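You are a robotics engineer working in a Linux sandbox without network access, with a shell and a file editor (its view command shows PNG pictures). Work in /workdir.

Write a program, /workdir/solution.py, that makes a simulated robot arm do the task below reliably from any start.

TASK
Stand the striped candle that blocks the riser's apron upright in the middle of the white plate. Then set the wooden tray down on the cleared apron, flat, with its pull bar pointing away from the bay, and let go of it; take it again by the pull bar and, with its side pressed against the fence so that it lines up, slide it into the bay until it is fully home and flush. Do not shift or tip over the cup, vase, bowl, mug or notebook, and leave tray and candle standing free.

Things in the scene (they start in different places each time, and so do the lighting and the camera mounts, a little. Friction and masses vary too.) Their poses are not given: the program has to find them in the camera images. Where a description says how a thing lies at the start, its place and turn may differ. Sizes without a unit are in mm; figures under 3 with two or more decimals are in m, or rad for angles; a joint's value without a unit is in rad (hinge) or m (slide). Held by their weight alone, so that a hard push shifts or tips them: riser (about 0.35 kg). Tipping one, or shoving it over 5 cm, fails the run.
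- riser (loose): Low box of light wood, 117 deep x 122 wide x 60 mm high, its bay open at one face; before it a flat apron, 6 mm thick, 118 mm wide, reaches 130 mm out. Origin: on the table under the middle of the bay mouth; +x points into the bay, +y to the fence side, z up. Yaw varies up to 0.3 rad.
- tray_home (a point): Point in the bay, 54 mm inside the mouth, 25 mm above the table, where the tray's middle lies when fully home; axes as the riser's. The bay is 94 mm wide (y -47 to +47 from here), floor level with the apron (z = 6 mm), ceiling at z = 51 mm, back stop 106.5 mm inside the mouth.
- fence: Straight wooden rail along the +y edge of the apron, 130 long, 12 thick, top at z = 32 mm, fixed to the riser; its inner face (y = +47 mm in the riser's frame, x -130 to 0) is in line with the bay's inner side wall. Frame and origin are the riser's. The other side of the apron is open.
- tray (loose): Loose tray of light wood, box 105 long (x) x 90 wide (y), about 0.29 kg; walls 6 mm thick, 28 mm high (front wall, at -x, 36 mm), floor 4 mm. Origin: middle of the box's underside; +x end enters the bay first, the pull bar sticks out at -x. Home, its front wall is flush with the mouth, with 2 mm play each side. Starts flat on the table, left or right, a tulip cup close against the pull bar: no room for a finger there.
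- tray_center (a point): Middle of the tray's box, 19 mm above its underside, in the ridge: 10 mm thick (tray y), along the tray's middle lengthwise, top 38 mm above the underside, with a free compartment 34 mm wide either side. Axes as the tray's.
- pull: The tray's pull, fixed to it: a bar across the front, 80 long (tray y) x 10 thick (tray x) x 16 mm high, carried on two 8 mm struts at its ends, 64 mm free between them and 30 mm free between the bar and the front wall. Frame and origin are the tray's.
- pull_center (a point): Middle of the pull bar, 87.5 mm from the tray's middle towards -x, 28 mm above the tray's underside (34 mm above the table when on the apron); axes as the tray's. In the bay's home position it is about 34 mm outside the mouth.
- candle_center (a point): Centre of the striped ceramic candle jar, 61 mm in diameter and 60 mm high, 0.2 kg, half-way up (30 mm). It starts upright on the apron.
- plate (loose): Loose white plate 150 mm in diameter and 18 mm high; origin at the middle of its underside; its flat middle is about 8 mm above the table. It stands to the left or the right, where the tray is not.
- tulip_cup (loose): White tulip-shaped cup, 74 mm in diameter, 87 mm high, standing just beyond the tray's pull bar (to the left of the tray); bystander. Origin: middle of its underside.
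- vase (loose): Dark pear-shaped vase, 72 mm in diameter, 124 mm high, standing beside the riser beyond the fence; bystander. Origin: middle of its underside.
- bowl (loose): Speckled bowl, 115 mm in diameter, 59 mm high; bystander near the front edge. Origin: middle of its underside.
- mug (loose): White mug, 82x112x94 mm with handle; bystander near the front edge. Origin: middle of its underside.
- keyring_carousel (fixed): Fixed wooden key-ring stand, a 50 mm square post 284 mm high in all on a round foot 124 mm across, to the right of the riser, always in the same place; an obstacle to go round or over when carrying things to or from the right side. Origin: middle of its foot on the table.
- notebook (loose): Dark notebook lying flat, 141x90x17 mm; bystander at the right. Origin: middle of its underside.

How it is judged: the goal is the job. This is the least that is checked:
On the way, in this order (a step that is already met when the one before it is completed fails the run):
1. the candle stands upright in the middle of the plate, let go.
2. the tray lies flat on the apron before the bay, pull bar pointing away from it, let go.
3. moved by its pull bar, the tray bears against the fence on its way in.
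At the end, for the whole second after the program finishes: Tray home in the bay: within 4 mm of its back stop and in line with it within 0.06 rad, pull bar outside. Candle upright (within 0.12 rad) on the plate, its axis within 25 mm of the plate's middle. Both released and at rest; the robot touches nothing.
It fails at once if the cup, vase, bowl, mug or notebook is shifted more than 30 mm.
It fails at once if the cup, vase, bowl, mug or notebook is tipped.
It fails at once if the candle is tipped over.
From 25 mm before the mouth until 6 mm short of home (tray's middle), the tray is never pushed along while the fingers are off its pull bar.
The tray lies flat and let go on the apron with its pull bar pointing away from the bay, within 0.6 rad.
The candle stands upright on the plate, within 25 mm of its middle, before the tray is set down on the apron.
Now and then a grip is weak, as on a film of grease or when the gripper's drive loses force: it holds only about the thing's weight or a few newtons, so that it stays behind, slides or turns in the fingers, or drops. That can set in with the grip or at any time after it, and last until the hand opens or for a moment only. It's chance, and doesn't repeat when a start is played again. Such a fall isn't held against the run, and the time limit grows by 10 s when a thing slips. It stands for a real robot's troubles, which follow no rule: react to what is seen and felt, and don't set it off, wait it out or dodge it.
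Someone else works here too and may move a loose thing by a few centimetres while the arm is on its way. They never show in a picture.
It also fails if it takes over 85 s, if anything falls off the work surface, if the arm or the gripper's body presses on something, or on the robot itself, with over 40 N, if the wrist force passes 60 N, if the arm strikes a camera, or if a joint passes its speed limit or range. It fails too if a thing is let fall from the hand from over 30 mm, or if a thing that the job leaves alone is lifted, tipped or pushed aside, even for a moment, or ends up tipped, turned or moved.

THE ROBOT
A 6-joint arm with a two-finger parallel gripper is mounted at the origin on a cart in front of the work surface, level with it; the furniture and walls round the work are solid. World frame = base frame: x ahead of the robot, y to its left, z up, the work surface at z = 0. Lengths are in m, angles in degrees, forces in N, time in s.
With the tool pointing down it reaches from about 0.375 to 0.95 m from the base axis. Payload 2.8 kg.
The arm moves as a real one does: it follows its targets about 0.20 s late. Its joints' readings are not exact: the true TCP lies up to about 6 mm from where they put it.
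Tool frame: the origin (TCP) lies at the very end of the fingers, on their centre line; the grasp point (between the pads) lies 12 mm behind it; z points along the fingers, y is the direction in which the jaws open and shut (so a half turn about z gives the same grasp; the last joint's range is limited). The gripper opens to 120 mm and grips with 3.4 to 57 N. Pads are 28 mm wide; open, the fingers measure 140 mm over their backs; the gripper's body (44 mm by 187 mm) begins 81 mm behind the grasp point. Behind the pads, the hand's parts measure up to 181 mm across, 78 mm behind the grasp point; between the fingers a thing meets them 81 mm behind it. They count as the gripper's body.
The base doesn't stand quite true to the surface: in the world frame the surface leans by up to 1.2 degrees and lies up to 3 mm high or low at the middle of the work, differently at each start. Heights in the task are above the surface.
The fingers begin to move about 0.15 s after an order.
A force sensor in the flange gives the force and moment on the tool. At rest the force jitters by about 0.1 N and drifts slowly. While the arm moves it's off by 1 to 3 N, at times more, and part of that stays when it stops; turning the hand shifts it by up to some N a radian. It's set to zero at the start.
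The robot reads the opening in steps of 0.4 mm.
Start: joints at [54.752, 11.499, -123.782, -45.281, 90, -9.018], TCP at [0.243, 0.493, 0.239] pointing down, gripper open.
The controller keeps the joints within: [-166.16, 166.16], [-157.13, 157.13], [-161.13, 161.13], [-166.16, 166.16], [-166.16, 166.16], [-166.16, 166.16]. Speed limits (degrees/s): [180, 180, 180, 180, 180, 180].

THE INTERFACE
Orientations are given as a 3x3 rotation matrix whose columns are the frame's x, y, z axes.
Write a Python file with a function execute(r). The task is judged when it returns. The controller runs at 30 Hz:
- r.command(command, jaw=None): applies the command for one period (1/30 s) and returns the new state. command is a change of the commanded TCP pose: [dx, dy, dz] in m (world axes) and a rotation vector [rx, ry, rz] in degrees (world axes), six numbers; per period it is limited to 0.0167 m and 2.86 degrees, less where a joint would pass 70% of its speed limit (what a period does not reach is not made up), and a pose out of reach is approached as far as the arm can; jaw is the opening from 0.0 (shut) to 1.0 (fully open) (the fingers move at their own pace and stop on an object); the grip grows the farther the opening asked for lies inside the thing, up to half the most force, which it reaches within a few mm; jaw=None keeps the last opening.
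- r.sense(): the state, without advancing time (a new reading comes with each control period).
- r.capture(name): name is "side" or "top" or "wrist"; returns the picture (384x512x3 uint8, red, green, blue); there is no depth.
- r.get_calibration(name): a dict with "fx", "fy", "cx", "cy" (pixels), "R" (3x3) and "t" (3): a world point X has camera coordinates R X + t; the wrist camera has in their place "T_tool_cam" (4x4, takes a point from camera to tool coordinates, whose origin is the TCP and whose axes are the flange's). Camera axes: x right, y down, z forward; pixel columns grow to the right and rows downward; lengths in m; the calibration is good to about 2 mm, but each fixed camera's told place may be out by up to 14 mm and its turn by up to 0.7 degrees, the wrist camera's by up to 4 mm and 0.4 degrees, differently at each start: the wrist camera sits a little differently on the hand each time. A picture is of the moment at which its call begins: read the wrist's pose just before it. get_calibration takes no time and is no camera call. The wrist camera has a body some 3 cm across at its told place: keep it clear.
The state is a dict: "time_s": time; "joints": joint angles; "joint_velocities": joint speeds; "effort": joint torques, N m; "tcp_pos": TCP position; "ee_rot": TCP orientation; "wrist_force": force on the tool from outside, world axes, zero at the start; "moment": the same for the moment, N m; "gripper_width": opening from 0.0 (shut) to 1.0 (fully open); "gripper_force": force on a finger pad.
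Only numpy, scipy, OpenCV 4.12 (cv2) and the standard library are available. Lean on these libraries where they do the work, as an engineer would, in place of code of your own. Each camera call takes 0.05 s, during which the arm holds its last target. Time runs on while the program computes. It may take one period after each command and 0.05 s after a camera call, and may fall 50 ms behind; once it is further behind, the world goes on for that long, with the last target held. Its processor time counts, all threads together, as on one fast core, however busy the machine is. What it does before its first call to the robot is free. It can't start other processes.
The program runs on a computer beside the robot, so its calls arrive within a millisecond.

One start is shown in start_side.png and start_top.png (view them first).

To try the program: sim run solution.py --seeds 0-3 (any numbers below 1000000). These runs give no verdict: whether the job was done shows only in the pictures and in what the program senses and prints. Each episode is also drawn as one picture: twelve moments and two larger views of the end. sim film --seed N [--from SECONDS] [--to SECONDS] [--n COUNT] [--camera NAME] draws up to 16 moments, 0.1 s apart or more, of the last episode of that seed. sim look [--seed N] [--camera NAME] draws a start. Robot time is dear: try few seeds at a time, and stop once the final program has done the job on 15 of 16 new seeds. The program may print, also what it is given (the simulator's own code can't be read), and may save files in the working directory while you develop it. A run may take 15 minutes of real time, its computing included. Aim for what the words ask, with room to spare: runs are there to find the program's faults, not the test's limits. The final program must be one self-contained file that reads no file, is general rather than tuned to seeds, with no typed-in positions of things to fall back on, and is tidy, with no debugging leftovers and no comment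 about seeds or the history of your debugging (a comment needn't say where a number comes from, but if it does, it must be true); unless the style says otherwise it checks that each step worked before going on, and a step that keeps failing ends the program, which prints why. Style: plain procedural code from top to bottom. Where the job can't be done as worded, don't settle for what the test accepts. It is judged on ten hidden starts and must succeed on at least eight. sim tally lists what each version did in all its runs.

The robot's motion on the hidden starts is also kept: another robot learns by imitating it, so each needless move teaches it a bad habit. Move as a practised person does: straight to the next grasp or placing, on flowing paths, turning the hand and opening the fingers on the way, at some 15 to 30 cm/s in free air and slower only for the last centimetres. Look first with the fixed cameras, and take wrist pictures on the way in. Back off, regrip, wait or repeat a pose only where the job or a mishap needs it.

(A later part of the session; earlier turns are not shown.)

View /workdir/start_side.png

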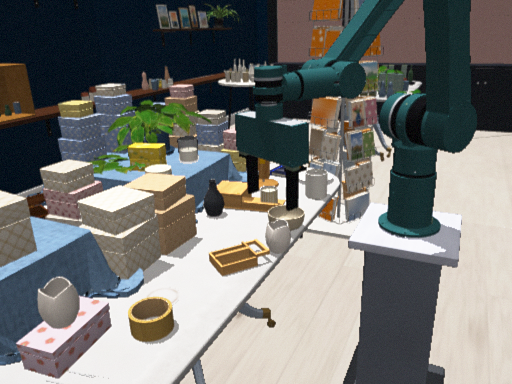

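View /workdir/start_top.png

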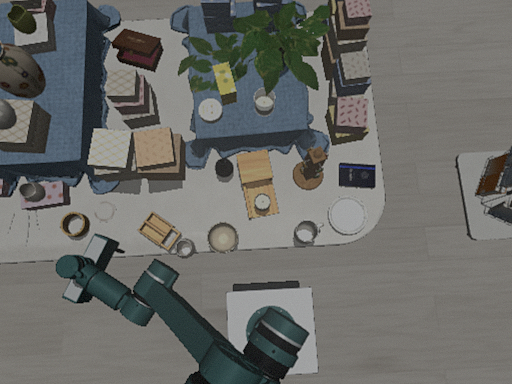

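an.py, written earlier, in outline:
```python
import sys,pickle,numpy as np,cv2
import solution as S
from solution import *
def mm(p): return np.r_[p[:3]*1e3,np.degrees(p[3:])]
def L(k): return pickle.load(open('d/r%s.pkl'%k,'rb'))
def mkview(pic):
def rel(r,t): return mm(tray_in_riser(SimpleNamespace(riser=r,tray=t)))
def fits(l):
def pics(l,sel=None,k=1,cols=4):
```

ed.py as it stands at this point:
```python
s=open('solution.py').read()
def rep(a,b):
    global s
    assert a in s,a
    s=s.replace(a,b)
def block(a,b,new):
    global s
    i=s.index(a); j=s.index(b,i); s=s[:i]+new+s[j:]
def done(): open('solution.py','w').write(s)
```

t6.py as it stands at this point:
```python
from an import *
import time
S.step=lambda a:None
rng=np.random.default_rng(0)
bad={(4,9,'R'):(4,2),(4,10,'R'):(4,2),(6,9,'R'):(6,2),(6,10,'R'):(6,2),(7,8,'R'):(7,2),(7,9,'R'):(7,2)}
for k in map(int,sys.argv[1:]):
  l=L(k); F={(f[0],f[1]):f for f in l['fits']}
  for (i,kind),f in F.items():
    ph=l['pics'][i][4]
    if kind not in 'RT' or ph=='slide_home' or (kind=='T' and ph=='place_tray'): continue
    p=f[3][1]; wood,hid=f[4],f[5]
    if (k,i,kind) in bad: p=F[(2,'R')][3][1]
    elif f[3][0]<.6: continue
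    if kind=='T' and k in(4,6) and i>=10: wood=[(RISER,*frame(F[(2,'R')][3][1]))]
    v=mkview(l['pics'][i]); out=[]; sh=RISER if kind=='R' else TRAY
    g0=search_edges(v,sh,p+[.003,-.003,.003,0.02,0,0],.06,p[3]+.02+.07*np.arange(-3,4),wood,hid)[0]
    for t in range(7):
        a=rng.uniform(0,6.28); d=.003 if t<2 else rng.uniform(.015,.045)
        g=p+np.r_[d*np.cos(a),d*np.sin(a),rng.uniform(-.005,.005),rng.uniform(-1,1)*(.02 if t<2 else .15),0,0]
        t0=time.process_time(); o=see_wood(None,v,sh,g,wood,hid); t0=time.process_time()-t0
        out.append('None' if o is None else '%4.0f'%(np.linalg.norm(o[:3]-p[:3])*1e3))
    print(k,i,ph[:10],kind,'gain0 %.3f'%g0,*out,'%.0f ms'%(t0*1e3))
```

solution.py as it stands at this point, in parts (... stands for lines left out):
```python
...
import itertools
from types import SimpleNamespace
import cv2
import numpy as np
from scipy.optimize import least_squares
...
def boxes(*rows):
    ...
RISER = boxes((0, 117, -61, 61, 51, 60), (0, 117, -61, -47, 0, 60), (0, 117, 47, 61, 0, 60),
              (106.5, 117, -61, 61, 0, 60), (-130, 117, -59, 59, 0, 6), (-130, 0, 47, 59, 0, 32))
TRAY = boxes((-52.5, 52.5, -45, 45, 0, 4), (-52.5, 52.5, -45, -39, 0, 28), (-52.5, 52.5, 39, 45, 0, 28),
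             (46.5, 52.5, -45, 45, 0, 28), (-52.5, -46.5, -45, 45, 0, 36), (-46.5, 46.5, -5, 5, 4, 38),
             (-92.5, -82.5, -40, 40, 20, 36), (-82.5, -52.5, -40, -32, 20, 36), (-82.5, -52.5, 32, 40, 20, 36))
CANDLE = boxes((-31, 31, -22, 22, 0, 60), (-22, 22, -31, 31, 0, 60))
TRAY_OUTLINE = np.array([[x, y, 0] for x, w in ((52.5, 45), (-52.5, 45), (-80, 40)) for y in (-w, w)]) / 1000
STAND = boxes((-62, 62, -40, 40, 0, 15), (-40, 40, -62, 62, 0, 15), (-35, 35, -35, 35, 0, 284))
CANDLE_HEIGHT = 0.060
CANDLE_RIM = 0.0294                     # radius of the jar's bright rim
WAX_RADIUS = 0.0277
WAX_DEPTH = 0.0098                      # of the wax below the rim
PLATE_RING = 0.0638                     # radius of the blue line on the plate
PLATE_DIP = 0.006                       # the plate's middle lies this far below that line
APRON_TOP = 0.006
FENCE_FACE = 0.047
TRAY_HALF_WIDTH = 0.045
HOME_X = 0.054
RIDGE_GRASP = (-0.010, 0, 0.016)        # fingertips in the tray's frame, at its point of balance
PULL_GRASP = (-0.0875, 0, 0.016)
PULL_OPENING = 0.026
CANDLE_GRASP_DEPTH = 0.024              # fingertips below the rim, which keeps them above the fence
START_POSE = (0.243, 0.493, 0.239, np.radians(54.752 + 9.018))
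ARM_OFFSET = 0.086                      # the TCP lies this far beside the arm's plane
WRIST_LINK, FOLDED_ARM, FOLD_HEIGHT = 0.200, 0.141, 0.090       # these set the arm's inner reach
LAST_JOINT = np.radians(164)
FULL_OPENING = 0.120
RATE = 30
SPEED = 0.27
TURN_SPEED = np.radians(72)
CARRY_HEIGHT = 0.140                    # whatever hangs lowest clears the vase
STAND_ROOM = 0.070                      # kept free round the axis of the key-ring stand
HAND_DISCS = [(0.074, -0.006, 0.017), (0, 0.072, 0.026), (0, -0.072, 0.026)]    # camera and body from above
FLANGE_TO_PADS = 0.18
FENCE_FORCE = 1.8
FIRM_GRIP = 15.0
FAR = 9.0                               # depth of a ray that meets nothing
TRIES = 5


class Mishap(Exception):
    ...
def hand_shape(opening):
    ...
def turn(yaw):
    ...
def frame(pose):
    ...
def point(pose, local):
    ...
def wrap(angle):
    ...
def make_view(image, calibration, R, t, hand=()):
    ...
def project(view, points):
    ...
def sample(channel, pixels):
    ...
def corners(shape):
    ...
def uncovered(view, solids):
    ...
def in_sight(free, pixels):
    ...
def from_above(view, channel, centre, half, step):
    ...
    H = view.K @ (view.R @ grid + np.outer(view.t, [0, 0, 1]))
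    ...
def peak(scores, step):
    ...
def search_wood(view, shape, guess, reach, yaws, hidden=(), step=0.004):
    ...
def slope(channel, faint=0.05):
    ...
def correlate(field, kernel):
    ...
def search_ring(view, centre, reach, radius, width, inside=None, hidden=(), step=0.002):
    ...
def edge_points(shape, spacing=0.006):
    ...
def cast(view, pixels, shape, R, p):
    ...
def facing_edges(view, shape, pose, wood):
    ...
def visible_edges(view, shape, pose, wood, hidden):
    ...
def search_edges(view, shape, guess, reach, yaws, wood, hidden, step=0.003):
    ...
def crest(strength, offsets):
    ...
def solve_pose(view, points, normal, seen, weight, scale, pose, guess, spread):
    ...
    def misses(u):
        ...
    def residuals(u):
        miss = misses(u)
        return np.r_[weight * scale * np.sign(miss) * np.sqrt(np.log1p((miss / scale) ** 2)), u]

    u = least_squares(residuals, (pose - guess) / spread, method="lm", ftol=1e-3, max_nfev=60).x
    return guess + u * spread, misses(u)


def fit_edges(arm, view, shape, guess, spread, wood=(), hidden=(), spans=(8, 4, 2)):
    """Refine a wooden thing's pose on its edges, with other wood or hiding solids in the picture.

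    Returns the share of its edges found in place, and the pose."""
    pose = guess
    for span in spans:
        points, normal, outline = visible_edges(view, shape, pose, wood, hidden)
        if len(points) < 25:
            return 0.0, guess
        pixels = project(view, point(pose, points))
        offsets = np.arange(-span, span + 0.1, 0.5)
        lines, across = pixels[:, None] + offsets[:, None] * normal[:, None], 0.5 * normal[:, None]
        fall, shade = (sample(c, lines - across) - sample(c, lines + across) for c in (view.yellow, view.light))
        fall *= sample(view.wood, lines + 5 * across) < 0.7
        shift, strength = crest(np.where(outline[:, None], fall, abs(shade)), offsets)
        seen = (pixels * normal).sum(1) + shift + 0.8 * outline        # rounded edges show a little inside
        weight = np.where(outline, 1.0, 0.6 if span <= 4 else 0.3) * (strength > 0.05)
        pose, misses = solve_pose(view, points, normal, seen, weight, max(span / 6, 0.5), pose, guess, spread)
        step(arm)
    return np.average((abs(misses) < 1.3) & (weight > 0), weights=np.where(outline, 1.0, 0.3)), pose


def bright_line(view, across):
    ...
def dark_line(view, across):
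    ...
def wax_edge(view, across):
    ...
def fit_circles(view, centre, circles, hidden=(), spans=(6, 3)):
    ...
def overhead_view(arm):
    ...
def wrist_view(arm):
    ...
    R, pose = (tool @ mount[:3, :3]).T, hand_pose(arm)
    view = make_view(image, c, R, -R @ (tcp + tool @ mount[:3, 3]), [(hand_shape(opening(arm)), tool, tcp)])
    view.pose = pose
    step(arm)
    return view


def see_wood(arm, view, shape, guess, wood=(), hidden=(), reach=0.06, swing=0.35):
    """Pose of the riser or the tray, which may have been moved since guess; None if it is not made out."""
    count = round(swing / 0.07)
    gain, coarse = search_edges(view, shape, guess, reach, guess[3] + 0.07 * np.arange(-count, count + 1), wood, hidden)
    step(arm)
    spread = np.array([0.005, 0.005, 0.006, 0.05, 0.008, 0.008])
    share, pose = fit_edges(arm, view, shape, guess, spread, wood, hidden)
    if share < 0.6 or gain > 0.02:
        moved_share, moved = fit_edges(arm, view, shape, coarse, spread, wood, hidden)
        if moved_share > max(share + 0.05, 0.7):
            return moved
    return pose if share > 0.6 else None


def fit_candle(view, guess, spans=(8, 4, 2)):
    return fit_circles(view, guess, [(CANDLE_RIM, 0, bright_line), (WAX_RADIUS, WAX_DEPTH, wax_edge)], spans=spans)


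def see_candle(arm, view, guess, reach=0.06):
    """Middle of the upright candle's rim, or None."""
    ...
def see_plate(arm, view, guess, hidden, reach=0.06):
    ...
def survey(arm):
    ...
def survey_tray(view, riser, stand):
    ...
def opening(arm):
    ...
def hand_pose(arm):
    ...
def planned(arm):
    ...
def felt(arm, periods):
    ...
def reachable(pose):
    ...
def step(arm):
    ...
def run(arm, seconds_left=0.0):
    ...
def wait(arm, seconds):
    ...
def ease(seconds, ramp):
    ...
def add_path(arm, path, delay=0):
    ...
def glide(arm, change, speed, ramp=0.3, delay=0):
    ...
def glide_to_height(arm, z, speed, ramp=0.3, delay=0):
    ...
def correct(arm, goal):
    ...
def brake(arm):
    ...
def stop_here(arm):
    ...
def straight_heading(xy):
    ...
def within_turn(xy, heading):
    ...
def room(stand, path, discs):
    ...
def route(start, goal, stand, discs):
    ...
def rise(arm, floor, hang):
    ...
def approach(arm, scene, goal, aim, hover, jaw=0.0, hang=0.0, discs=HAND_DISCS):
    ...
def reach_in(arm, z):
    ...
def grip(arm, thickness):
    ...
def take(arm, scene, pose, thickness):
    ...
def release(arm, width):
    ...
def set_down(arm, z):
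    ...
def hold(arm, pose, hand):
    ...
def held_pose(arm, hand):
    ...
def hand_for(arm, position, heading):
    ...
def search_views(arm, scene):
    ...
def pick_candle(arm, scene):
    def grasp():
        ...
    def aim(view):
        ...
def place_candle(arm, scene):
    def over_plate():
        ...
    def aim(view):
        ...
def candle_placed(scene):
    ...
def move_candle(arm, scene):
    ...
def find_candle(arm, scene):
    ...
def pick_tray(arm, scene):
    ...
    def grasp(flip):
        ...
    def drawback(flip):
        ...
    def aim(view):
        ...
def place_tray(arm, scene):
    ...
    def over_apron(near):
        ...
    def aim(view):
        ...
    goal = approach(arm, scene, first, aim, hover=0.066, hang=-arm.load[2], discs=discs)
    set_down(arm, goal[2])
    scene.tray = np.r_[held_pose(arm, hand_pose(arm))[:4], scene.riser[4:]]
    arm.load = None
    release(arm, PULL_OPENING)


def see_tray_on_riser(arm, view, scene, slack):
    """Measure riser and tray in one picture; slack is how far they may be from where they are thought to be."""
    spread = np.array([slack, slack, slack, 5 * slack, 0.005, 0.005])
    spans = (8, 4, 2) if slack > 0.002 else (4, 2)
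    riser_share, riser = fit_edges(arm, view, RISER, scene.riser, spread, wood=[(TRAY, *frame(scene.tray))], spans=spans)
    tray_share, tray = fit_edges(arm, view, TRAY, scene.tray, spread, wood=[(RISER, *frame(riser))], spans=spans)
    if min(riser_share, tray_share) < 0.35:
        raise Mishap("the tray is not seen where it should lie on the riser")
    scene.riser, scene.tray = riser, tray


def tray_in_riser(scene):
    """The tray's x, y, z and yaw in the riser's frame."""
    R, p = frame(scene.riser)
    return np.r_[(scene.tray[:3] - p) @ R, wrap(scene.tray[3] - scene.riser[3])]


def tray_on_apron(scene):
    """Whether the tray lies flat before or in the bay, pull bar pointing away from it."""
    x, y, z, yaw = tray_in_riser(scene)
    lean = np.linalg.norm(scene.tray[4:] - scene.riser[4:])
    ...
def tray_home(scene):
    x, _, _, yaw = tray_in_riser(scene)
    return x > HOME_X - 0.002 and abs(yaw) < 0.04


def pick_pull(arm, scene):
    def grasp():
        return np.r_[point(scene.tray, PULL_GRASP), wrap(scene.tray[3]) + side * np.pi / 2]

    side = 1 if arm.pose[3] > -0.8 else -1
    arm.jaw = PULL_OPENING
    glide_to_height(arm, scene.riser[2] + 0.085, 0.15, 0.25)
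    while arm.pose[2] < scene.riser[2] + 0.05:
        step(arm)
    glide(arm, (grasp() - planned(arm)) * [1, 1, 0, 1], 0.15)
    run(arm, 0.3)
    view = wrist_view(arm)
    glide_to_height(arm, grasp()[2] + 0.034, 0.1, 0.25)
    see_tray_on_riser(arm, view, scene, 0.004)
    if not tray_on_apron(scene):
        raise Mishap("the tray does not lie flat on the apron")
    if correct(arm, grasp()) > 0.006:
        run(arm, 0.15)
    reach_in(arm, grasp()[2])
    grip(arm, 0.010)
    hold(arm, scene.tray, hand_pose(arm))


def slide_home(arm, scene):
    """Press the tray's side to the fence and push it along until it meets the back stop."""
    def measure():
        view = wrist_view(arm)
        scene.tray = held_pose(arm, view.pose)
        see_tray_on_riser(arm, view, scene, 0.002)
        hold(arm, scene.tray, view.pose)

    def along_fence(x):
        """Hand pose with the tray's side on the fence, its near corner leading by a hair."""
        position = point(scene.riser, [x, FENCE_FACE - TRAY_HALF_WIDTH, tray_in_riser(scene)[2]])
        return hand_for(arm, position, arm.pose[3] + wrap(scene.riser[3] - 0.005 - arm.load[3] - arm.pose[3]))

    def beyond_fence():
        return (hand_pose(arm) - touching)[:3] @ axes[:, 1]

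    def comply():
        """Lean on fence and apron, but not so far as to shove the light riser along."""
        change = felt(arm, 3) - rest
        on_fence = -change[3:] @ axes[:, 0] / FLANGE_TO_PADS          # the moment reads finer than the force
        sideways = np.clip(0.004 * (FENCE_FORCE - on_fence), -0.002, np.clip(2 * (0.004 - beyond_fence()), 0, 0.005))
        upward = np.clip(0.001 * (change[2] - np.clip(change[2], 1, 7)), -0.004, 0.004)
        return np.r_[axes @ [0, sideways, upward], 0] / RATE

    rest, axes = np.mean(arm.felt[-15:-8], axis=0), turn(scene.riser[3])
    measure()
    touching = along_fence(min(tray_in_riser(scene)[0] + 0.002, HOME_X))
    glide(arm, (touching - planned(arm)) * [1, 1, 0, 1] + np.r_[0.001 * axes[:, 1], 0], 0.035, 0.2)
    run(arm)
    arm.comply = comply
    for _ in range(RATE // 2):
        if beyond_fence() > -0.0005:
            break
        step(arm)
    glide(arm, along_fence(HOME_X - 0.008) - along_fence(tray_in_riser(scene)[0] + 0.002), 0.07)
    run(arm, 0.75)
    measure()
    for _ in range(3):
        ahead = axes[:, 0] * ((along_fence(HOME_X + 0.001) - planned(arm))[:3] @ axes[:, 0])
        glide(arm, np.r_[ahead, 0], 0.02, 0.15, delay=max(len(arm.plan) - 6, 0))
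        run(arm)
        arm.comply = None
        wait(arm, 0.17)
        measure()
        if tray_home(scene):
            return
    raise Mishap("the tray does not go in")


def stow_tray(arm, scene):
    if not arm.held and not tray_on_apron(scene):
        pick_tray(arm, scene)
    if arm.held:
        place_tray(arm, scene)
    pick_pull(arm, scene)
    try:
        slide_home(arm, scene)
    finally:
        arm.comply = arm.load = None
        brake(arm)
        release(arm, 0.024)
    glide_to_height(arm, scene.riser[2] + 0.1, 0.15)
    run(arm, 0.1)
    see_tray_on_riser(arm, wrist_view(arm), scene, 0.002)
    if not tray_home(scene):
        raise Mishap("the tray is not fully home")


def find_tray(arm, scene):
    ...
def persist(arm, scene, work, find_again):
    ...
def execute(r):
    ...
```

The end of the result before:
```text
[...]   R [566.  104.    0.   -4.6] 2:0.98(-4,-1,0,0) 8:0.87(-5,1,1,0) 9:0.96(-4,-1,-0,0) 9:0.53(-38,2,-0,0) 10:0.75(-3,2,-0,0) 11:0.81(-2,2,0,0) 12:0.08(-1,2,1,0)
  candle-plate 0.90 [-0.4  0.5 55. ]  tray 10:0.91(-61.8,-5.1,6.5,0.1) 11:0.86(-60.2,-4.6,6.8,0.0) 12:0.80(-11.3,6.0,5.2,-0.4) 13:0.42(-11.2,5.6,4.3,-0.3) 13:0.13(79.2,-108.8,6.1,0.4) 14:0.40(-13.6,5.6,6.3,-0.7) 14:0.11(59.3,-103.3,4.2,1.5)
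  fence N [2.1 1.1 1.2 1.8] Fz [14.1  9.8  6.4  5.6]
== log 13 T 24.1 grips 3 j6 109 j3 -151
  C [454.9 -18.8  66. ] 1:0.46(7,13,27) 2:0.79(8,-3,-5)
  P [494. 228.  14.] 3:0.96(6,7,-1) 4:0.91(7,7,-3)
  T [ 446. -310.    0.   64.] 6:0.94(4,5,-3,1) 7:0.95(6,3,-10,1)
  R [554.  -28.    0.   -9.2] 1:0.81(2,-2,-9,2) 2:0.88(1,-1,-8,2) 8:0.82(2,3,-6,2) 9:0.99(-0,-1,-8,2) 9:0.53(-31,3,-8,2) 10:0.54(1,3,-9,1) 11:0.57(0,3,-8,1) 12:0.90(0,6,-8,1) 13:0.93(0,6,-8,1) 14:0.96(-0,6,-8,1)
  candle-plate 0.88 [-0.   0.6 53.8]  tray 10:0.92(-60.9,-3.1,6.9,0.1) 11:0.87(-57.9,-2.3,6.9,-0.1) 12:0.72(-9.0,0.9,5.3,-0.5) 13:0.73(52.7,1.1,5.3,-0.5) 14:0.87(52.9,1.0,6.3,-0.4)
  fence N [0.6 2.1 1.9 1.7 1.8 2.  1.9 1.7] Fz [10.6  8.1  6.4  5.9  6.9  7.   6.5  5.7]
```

```bash
cd /workdir; python3 -c "
from an import *
O=[]
for k in (9,11,12):
  l=L(k); pics(l,(11,12,13),cols=3); v=mkview(l['pics'][12]); O.append(np.hstack([cv2.imread('a.png'),np.repeat(np.clip(v.yellow[:310]*255+100,0,255).astype('u1')[...,None],3,2)]))
  print([round(float(np.median((lambda v,p:(np.log(p[2][...,:2]+4.).mean(2)-np.log(p[2][...,2]+4.))-v.yellow)(mkview(p),p))),2) for p in l['pics']])
cv2.imwrite('a.png',np.vstack(O))"
```

View /workdir/a.png

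```text
[0.04, 0.05, 0.05, 0.05, 0.05, 0.05, 0.05, 0.05, 0.05, 0.05, 0.05, 0.03, 0.03, 0.05, 0.05]
[0.07, 0.05, 0.05, 0.05, 0.05, 0.05, 0.05, 0.05, 0.05, 0.05, 0.05, 0.05, 0.05, 0.05, 0.05]
[0.02, 0.03, 0.03, 0.03, 0.03, 0.03, 0.03, 0.03, 0.03, 0.03, 0.03, 0.03, 0.03, 0.03, 0.03]
```

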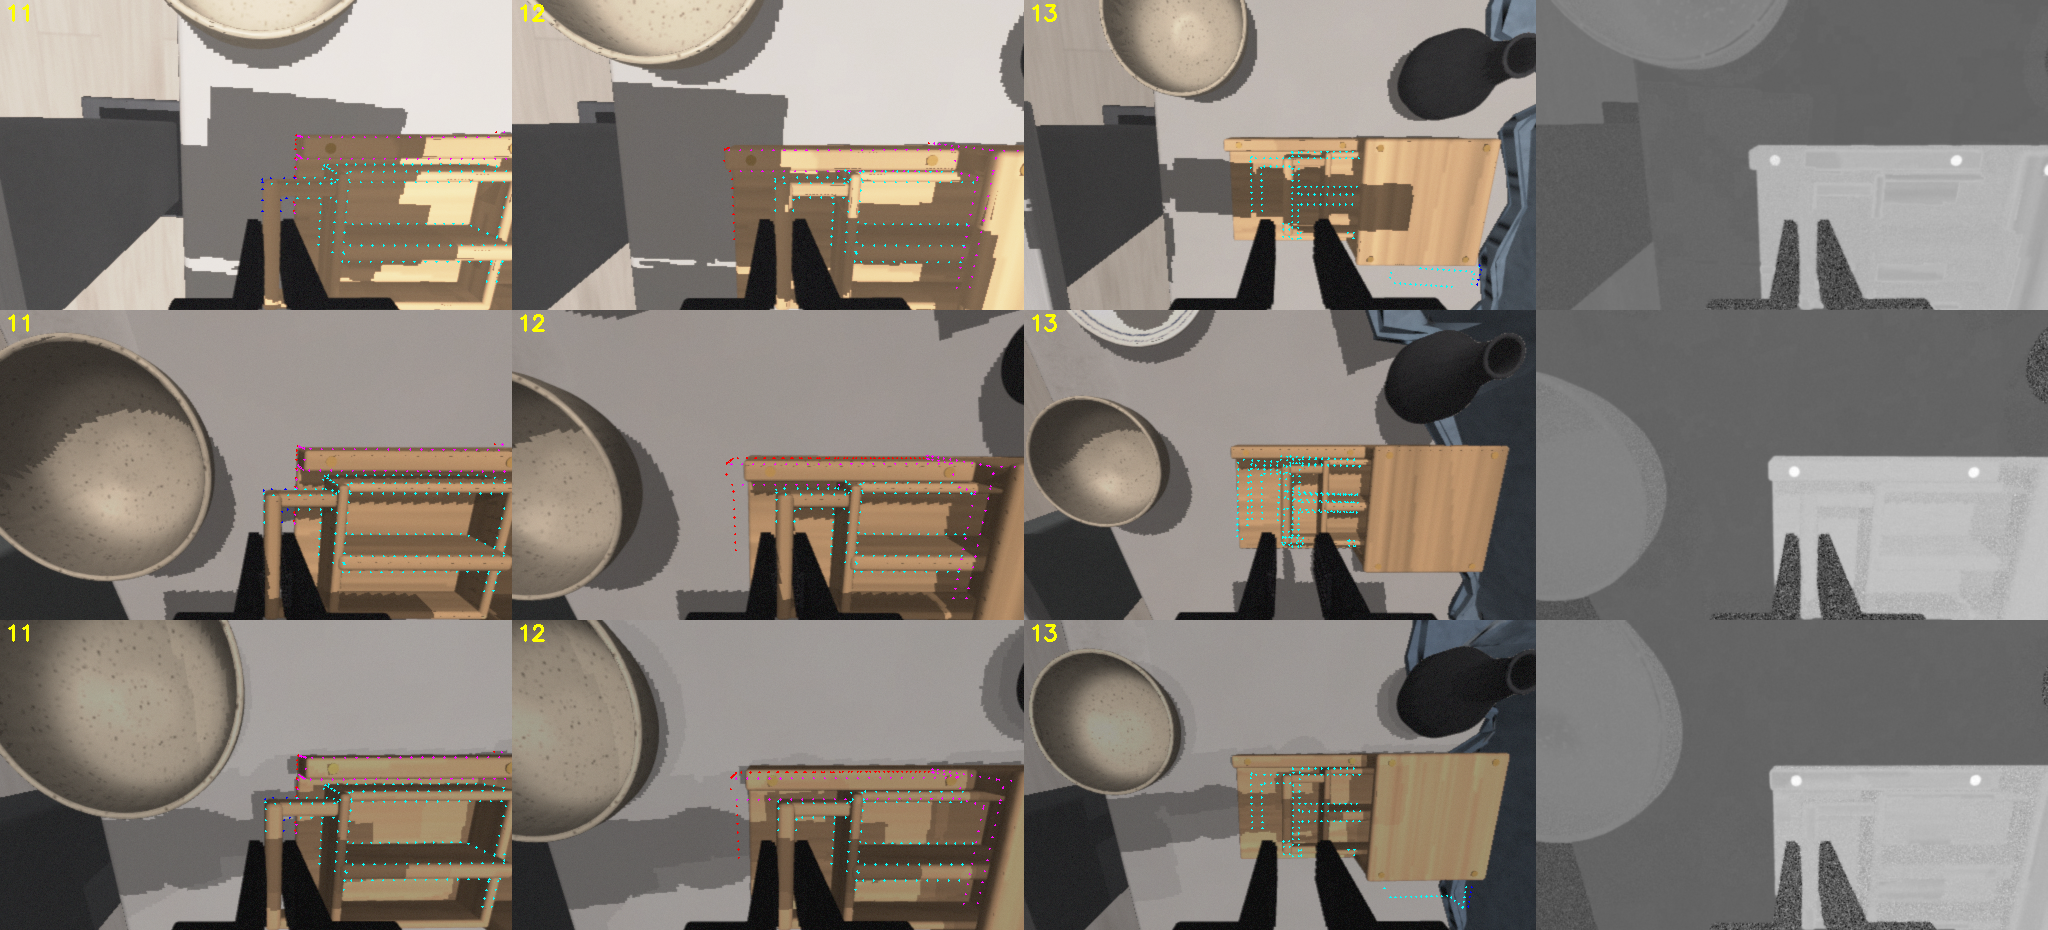

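```bash
cd /workdir; python3 - <<'E'
from ed import *
block('def see_tray_on_riser','def tray_in_riser','''def see_tray_on_riser(arm, view, scene, slack):
    """Measure riser and tray in one picture; slack is how far the tray may be from where it is thought to be.

    Returns the share of the tray's edges that was found."""
    riser = see_wood(arm, view, RISER, scene.riser, wood=[(TRAY, *frame(scene.tray))], reach=0.024, swing=0.07, least=0.45)
    if riser is None:
        raise Mishap("the riser is not where it was last seen")
    scene.riser = riser
    share, tray = fit_edges(arm, view, TRAY, scene.tray, np.array([slack, slack, slack, 5 * slack, 0.005, 0.005]),
                            wood=[(RISER, *frame(riser))], spans=(8, 4, 2) if slack > 0.002 else (4, 2))
    if share > 0.4:
        scene.tray = tray
    return share


''')
rep("reach=0.06, swing=0.35):","reach=0.06, swing=0.35, least=0.6):")
rep("return pose if share > 0.6 else None","return pose if share > least else None")
rep("if moved_share > max(share + 0.05, 0.7):","if moved_share > max(share + 0.05, least + 0.1):")
rep("(strength > 0.05)","(strength > 0.035)")
rep('''    see_tray_on_riser(arm, view, scene, 0.004)
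    if not tray_on_apron(scene):''','''    if see_tray_on_riser(arm, view, scene, 0.004) < 0.5 or not tray_on_apron(scene):''')
block('    def comply():','    glide(arm, along_fence(HOME_X - 0.008)','''    def float_level():
        """Give way up or down, for pressing on the apron would drag the light riser along."""
        on_apron = felt(arm, 3)[2] - rest[2]
        return np.array([0, 0, np.clip(0.0007 * (on_apron - np.clip(on_apron, -1, 2)), -0.004, 0.006), 0]) / RATE

    def lean_on_fence():
        """Keep up the force on the fence, which shows more finely in the moment, as long as the riser stays put."""
        on_fence = (rest - felt(arm, 3))[3:] @ axes[:, 0] / FLANGE_TO_PADS
        speed = np.clip(0.004 * (FENCE_FORCE - on_fence), -0.002, np.clip(2 * (0.004 - beyond_fence()), 0, 0.005))
        return np.r_[speed * axes[:, 1], 0] / RATE + float_level()

    rest, axes = np.mean(arm.felt[-15:-8], axis=0), turn(scene.riser[3])
    stop_here(arm)
    arm.comply = float_level
    measure()
    touching = along_fence(min(tray_in_riser(scene)[0] + 0.002, HOME_X))
    glide(arm, (touching - planned(arm)) * [1, 1, 0, 1] + np.r_[0.001 * axes[:, 1], 0], 0.035, 0.2)
    run(arm)
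    arm.comply = lean_on_fence
    for _ in range(RATE // 2):
        if beyond_fence() > -0.0005:
            break
        step(arm)
''')
rep("FENCE_FORCE = 1.8","FENCE_FORCE = 1.6")
rep("    run(arm, 0.75)\n","    run(arm, 0.65)\n")
done()
E
cat > t7.py <<'E'
from an import *
S.step=lambda a:None
for k in map(int,sys.argv[1:]):
  l=L(k); out=[]
  for i,pic in enumerate(l['pics']):
    F=[f for f in l['fits'] if f[0]==i]
    if pic[4] in('pick_pull','slide_home') :
      R=[f for f in F if f[1]=='R'][0]; T=[f for f in F if f[1]=='T'][0]
      sc=SimpleNamespace(riser=R[2],tray=T[2])
      try: sh=see_tray_on_riser(None,mkview(pic),sc,.004 if pic[4]=='pick_pull' else .002); out.append('%.2f dR%s rel%s'%(sh,mm(sc.riser-R[2])[[0,1,3]],rel(sc.riser,sc.tray)[[0,1,3]]))
      except Mishap as e: out.append(str(e))
  print(k,*out)
E
python3 t7.py 3 5 7 8 9 10 11 12 13
```

```text
3 0.95 dR[ 2.8  0.9 -0. ] rel[-61.   -5.3   0. ] 0.59 dR[1.9 0.3 0.1] rel[-63.7  -4.7   0.1] 0.73 dR[-0.2  1.2  0. ] rel[-8.1  1.2 -0.2] 0.47 dR[1.  0.8 0. ] rel[53.6  1.1 -0.1]
5 0.93 dR[ 2.3  2.5 -0.2] rel[-63.   -6.8  -0.1] 0.83 dR[ 0.5 -0.2  0.1] rel[-61.8  -6.2  -0.3] 0.74 dR[ 1.7  2.8 -0.4] rel[-9.5  1.9  0. ] 0.75 dR[0.7 1.5 0.1] rel[55.3  1.8 -0.2]
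7 0.82 dR[-0.2 -0.3  1.1] rel[-61.   -2.6   0.6] 0.81 dR[ 1.7 -1.2 -0.7] rel[-60.6  -1.1   1.8] 0.73 dR[ 1.2  0.1 -0.6] rel[-10.6   2.6   0.3] 0.65 dR[ 0.3  2.7 -0.4] rel[54.9  4.   0.5]
8 0.89 dR[-1.2 -2.1 -0.1] rel[-61.   -3.6   0.1] 0.78 dR[ 1.9 -0.2 -0. ] rel[-63.5  -3.5  -0.1] 0.63 dR[ 0.3  2.3 -0.2] rel[-9.6  2.  -0.1] 0.56 dR[-0.1  0.4 -0. ] rel[55.2  1.8 -0. ]
9 0.85 dR[0.6 1.8 0.1] rel[-61.1  -4.4  -0.1] 0.61 dR[ 0.1 -0.  -1. ] rel[-59.   -4.9   0.8] 0.50 dR[ 0.4  0.8 -0.5] rel[-8.7  2.5 -0.1]
10 0.90 dR[-0.7  2.5  0.1] rel[-60.2  -4.6  -0.2] 0.85 dR[ 0.5  0.5 -0.2] rel[-59.5  -4.4   0. ] 0.62 dR[-0.6 -0.1 -0.1] rel[-8.5  1.5 -0.5] 0.71 dR[0.2 1.6 0.6] rel[52.8 -0.4 -0.9]
11 0.93 dR[ 3.  -0.3 -0.1] rel[-60.3  -4.4   0.3] 0.84 dR[ 1.8 -1.4 -0.6] rel[-60.1  -3.8   0.8] the riser is not where it was last seen
12 0.92 dR[ 0.6  2.4 -0.1] rel[-61.8  -5.1   0.1] 0.85 dR[1.3 0.6 0.1] rel[-60.3  -4.7   0. ] 0.71 dR[ 4.9  3.7 -0.1] rel[-15.2   1.4  -0.3]
13 0.93 dR[ 0.8  4.1 -0.3] rel[-61.   -3.3   0.1] 0.89 dR[-0.   1.8  0.1] rel[-58.1  -3.8  -0.3] 0.78 dR[ 0.   2.3 -0. ] rel[-9.1  0.9 -0.5] 0.75 dR[-0.2  0.3  0.1] rel[52.7  1.1 -0.5]
```

```bash
cd /workdir; python3 - <<'E'
from ed import *
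block('    count = round(swing / 0.07)','    step(arm)','''    count = round(swing / 0.07)
    on_top = list(hidden) + list(wood if shape is RISER else ())
    gain, coarse = search_edges(view, shape, guess, reach, guess[3] + 0.07 * np.arange(-count, count + 1), wood, on_top)
''')
rep("    share, pose = fit_edges(arm, view, shape, guess, spread, wood, hidden)\n    if share < 0.6 or gain > 0.02:\n        moved_share, moved = fit_edges(arm, view, shape, coarse, spread, wood, hidden)",
"    spans = (round(2.4 / (view.eye[2] - guess[2])), 4, 2)\n    share, pose = fit_edges(arm, view, shape, guess, spread, wood, hidden, spans)\n    if share < 0.7 or gain > 0.02:\n        moved_share, moved = fit_edges(arm, view, shape, coarse, spread, wood, hidden, spans)")
rep("spans=(8, 4, 2) if slack > 0.002 else (4, 2))","spans=(8, 4, 2))")
rep("x > HOME_X - 0.002 and","x > HOME_X - 0.0025 and"); rep("HOME_X + 0.001)","HOME_X + 0.0015)")
done()
E
python3 t7.py 3 5 7 8 9 10 11 12 13; python3 t6.py 8 10 13 | cut -c1-80
```

```text
3 0.95 dR[ 2.8  0.9 -0. ] rel[-61.   -5.3   0. ] 0.80 dR[1.9 0.2 0.1] rel[-60.   -4.3   0.1] 0.73 dR[-0.2  1.2  0. ] rel[-8.1  1.2 -0.2] 0.50 dR[1.  0.9 0.1] rel[53.6  1.1 -0.2]
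5 0.93 dR[ 2.3  2.4 -0.2] rel[-63.   -6.8  -0.1] 0.83 dR[ 0.3 -0.4 -0.1] rel[-61.6  -6.3  -0.1] 0.70 dR[ 1.7  2.8 -0.4] rel[-9.5  2.1  0.1] 0.75 dR[0.7 1.5 0.1] rel[55.3  1.8 -0.1]
7 0.82 dR[-0.2 -0.3  1.1] rel[-61.   -2.6   0.7] 0.81 dR[ 1.7 -1.3 -0.7] rel[-60.5  -1.    1.8] 0.73 dR[ 1.3  0.1 -0.6] rel[-10.6   2.6   0.3] 0.67 dR[ 0.3  2.8 -0.5] rel[54.9  4.   0.6]
8 0.89 dR[-1.2 -2.  -0.1] rel[-60.9  -3.7   0.1] 0.80 dR[ 1.8 -0.2  0. ] rel[-63.6  -3.5  -0.1] 0.60 dR[ 0.3  2.4 -0.2] rel[-9.7  1.8 -0.1] 0.59 dR[-0.1  0.4 -0. ] rel[55.1  1.7 -0. ]
9 0.85 dR[0.6 1.8 0.1] rel[-61.1  -4.3  -0.1] 0.61 dR[ 0.1 -0.  -1. ] rel[-58.9  -4.8   0.7] 0.48 dR[0.6 1.8 0. ] rel[-9.   1.6 -0.6]
10 0.90 dR[-0.7  2.5  0.1] rel[-60.2  -4.6  -0.3] 0.86 dR[ 0.4  0.5 -0.2] rel[-59.4  -4.5   0. ] 0.59 dR[-0.6 -0.1 -0.1] rel[-8.5  1.4 -0.5] 0.73 dR[0.3 1.5 0.6] rel[52.8 -0.3 -0.9]
11 0.92 dR[ 3.1 -0.2  0. ] rel[-60.4  -4.4   0.3] 0.81 dR[ 1.8 -1.5 -0.6] rel[-60.   -3.7   0.6] 0.80 dR[ 7.4  0.2 -0.4] rel[-17.7   3.7   0.3]
12 0.92 dR[ 0.6  2.4 -0.1] rel[-61.8  -5.1   0.1] 0.84 dR[1.2 0.6 0. ] rel[-60.2  -4.6  -0. ] 0.70 dR[ 8.4  2.9 -0. ] rel[-18.8   2.   -0.3]
13 0.93 dR[ 0.8  4.  -0.2] rel[-60.9  -3.2   0.1] 0.86 dR[-0.1  1.8  0.1] rel[-58.   -3.8  -0.3] 0.76 dR[ 0.4  2.4 -0. ] rel[-9.7  0.7 -0.5] 0.75 dR[-0.2  0.3  0.1] rel[52.7  1.1 -0.5]
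8 1 pick_candl R gain0 -0.001    0    0    0    0    0    1    0 65 ms
8 2 pick_candl R gain0 -0.001    0    0    0    0    0    0    0 68 ms
8 6 pick_tray T gain0 -0.001    0    0    0    1    0    0    0 72 ms
8 7 pick_tray T gain0 -0.001    0    0    0    0    0    0    0 61 ms
8 8 place_tray R gain0 -0.000    0    0    0 None    0    0    0 104 ms
8 9 place_tray R gain0 0.015    0    0 None None None   28   28 71 ms
8 10 pick_pull R gain0 -0.001    0    0    0    0    0    0    0 86 ms
8 10 pick_pull T gain0 -0.001    0    0    0    0    0    0    0 90 ms
8 14  R gain0 0.044    0    0 None    0    0 None    0 75 ms
8 14  T gain0 0.059    1 None None None   39 None   38 66 ms
10 1 pick_candl R gain0 -0.001    2    2    2    2    2    2    1 75 ms
10 2 pick_candl R gain0 -0.000    0    0    0    0    0    0    0 62 ms
10 6 pick_tray T gain0 -0.000    2    1    1    1    0    0    1 62 ms
10 7 pick_tray T gain0 0.026    0    0    0    0    0    0    0 61 ms
10 8 place_tray R gain0 -0.001    0    0    0    0    0    0    0 57 ms
10 9 place_tray R gain0 -0.001    1    2 None   34    1 None   34 58 ms
10 10 pick_pull R gain0 0.005    0    0    0    0    0    0    0 89 ms
10 10 pick_pull T gain0 -0.001    0    0    0    0    0    0    0 70 ms
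10 14  R gain0 0.009    0    0    0    0    0    0    0 82 ms
10 14  T gain0 0.056    1    1 None None None   38 None 82 ms
13 1 pick_candl R gain0 -0.001    1    1    1    1    1    1    1 99 ms
13 2 pick_candl R gain0 -0.000    0    0    0    0    0    0    0 118 ms
13 6 pick_tray T gain0 0.006    1    4    1    0    6    1    1 72 ms
13 7 pick_tray T gain0 0.003    0    0    1    0    0    0    1 83 ms
13 8 place_tray R gain0 -0.000    0    0    0    0    0    0    0 89 ms
13 10 pick_pull T gain0 -0.000    0    0    0    0    0    0    0 108 ms
13 14  R gain0 0.059    0    0    0    0    0    0    2 81 ms
13 14  T gain0 0.164    1    2   15 None None None None 86 ms
```

```bash
cd /workdir; cat > go.sh <<'E'
cat solution.py wrap.py > dev.py; sim run dev.py --seeds $1 | grep -v drawn | sed 's/peaks (.*limit): //' | tr -s ' ' | tr '\n' ' ' | sed 's/seed /\nseed /g'; echo
E
for s in 3 18 21 23 38 45; do sh go.sh $s; done; python3 sm.py 14 15 16 17 18 19
```

```text

seed 3: ran (3.38 s, 0.14 s of it while the program computed)  {'wrist_N': 1.38, 'joint_speed': 0.2}  printed:  "/workdir/dev.py", line 1033, in g  try: return f(*a,**k)  ~^^^^^^^^  File "/workdir/dev.py", line 722, in pick_candle  goal = approach(arm, scene, grasp(), aim, hover=0.045, jaw=0.086)  File "/workdir/dev.py", line 598, in approach  early = aim(wrist_view(arm))  File "/workdir/dev.py", line 717, in aim  riser = see_wood(arm, view, RISER, scene.riser, hidden=[jar], swing=0.2)  File "/workdir/dev.py", line 391, in see_wood  share, pose = fit_edges(arm, view, shape, guess, spread, wood, hidden, spans)  ~~~~~~~~~^^^^^^^^^^^^^^^^^^^^^^^^^^^^^^^^^^^^^^^^^^^^^^^^^^^^^^  TypeError: fit_edges() takes from 5 to 7 positional arguments but 8 were given    log 14 1 run 

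seed 18: ran (3.45 s, 0.15 s of it while the program computed)  {'wrist_N': 1.44, 'joint_speed': 0.19}  printed:  "/workdir/dev.py", line 1033, in g  try: return f(*a,**k)  ~^^^^^^^^  File "/workdir/dev.py", line 722, in pick_candle  goal = approach(arm, scene, grasp(), aim, hover=0.045, jaw=0.086)  File "/workdir/dev.py", line 598, in approach  early = aim(wrist_view(arm))  File "/workdir/dev.py", line 717, in aim  riser = see_wood(arm, view, RISER, scene.riser, hidden=[jar], swing=0.2)  File "/workdir/dev.py", line 391, in see_wood  share, pose = fit_edges(arm, view, shape, guess, spread, wood, hidden, spans)  ~~~~~~~~~^^^^^^^^^^^^^^^^^^^^^^^^^^^^^^^^^^^^^^^^^^^^^^^^^^^^^^  TypeError: fit_edges() takes from 5 to 7 positional arguments but 8 were given    log 15 1 run 

seed 21: ran (3.27 s, 0.17 s of it while the program computed)  {'wrist_N': 1.56, 'joint_speed': 0.18}  printed:  "/workdir/dev.py", line 1033, in g  try: return f(*a,**k)  ~^^^^^^^^  File "/workdir/dev.py", line 722, in pick_candle  goal = approach(arm, scene, grasp(), aim, hover=0.045, jaw=0.086)  File "/workdir/dev.py", line 598, in approach  early = aim(wrist_view(arm))  File "/workdir/dev.py", line 717, in aim  riser = see_wood(arm, view, RISER, scene.riser, hidden=[jar], swing=0.2)  File "/workdir/dev.py", line 391, in see_wood  share, pose = fit_edges(arm, view, shape, guess, spread, wood, hidden, spans)  ~~~~~~~~~^^^^^^^^^^^^^^^^^^^^^^^^^^^^^^^^^^^^^^^^^^^^^^^^^^^^^^  TypeError: fit_edges() takes from 5 to 7 positional arguments but 8 were given    log 16 1 run 

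seed 23: ran (3.61 s, 0.17 s of it while the program computed)  {'wrist_N': 1.45, 'joint_speed': 0.2}; upsets: ['plate was moved 27 mm at 0.8 s']  printed:  "/workdir/dev.py", line 1033, in g  try: return f(*a,**k)  ~^^^^^^^^  File "/workdir/dev.py", line 722, in pick_candle  goal = approach(arm, scene, grasp(), aim, hover=0.045, jaw=0.086)  File "/workdir/dev.py", line 598, in approach  early = aim(wrist_view(arm))  File "/workdir/dev.py", line 717, in aim  riser = see_wood(arm, view, RISER, scene.riser, hidden=[jar], swing=0.2)  File "/workdir/dev.py", line 391, in see_wood  share, pose = fit_edges(arm, view, shape, guess, spread, wood, hidden, spans)  ~~~~~~~~~^^^^^^^^^^^^^^^^^^^^^^^^^^^^^^^^^^^^^^^^^^^^^^^^^^^^^^  TypeError: fit_edges() takes from 5 to 7 positional arguments but 8 were given    log 17 1 run 

seed 38: ran (3.6 s, 0.13 s of it while the program computed)  {'wrist_N': 1.24, 'joint_speed': 0.21}  printed:  "/workdir/dev.py", line 1033, in g  try: return f(*a,**k)  ~^^^^^^^^  File "/workdir/dev.py", line 722, in pick_candle  goal = approach(arm, scene, grasp(), aim, hover=0.045, jaw=0.086)  File "/workdir/dev.py", line 598, in approach  early = aim(wrist_view(arm))  File "/workdir/dev.py", line 717, in aim  riser = see_wood(arm, view, RISER, scene.riser, hidden=[jar], swing=0.2)  File "/workdir/dev.py", line 391, in see_wood  share, pose = fit_edges(arm, view, shape, guess, spread, wood, hidden, spans)  ~~~~~~~~~^^^^^^^^^^^^^^^^^^^^^^^^^^^^^^^^^^^^^^^^^^^^^^^^^^^^^^  TypeError: fit_edges() takes from 5 to 7 positional arguments but 8 were given    log 18 1 run 

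seed 45: ran (3.69 s, 0.09 s of it while the program computed)  {'wrist_N': 1.35, 'joint_speed': 0.19}  printed:  "/workdir/dev.py", line 1033, in g  try: return f(*a,**k)  ~^^^^^^^^  File "/workdir/dev.py", line 722, in pick_candle  goal = approach(arm, scene, grasp(), aim, hover=0.045, jaw=0.086)  File "/workdir/dev.py", line 598, in approach  early = aim(wrist_view(arm))  File "/workdir/dev.py", line 717, in aim  riser = see_wood(arm, view, RISER, scene.riser, hidden=[jar], swing=0.2)  File "/workdir/dev.py", line 391, in see_wood  share, pose = fit_edges(arm, view, shape, guess, spread, wood, hidden, spans)  ~~~~~~~~~^^^^^^^^^^^^^^^^^^^^^^^^^^^^^^^^^^^^^^^^^^^^^^^^^^^^^^  TypeError: fit_edges() takes from 5 to 7 positional arguments but 8 were given    log 19 1 run 
== log 14 T 2.1 grips 0 j6 10 j3 -146
  C [446.2  52.4  66. ] 1:1.00(2,11,-1)
  P [ 438. -314.   14.]
  T [490. 468.   0. 107.]
  R [510.   60.    0.    4.6]
== log 15 T 2.1 grips 0 j6 9 j3 -146
  C [456.   40.6  66. ] 1:0.97(-3,-14,4)
  P [452. 414.  14.]
  T [ 438. -335.    0.  124.]
  R [534.   32.    0.  -13.8]
== log 16 T 2.0 grips 0 j6 12 j3 -139
  C [485.6 116.   66. ] 1:0.83(-10,-15,5)
  P [ 460. -314.   14.]
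  T [412. 347.   0. 208.]
  R [578.   84.    0.  -18.3]
== log 17 T 2.3 grips 0 j6 16 j3 -149
  C [444.2  -3.6  66. ] 1:0.99(-0,5,5)
  P [408. 432.  14.]
  T [ 437. -317.    0.   26.]
  R [542.    0.    0.    4.6]
== log 18 T 2.3 grips 0 j6 18 j3 -151
  C [428.2 -19.6  66. ] 1:0.49(-10,-0,29)
  P [ 412. -374.   14.]
  T [464. 557.   0.  67.]
  R [502.   -8.    0.    4.6]
== log 19 T 2.4 grips 0 j6 9 j3 -141
  C [532.  -19.4  66. ] 1:1.00(-21,8,-1)
  P [ 410. -342.   14.]
  T [403. 376.   0. 158.]
  R [586.  -24.    0.  -13.8]
```

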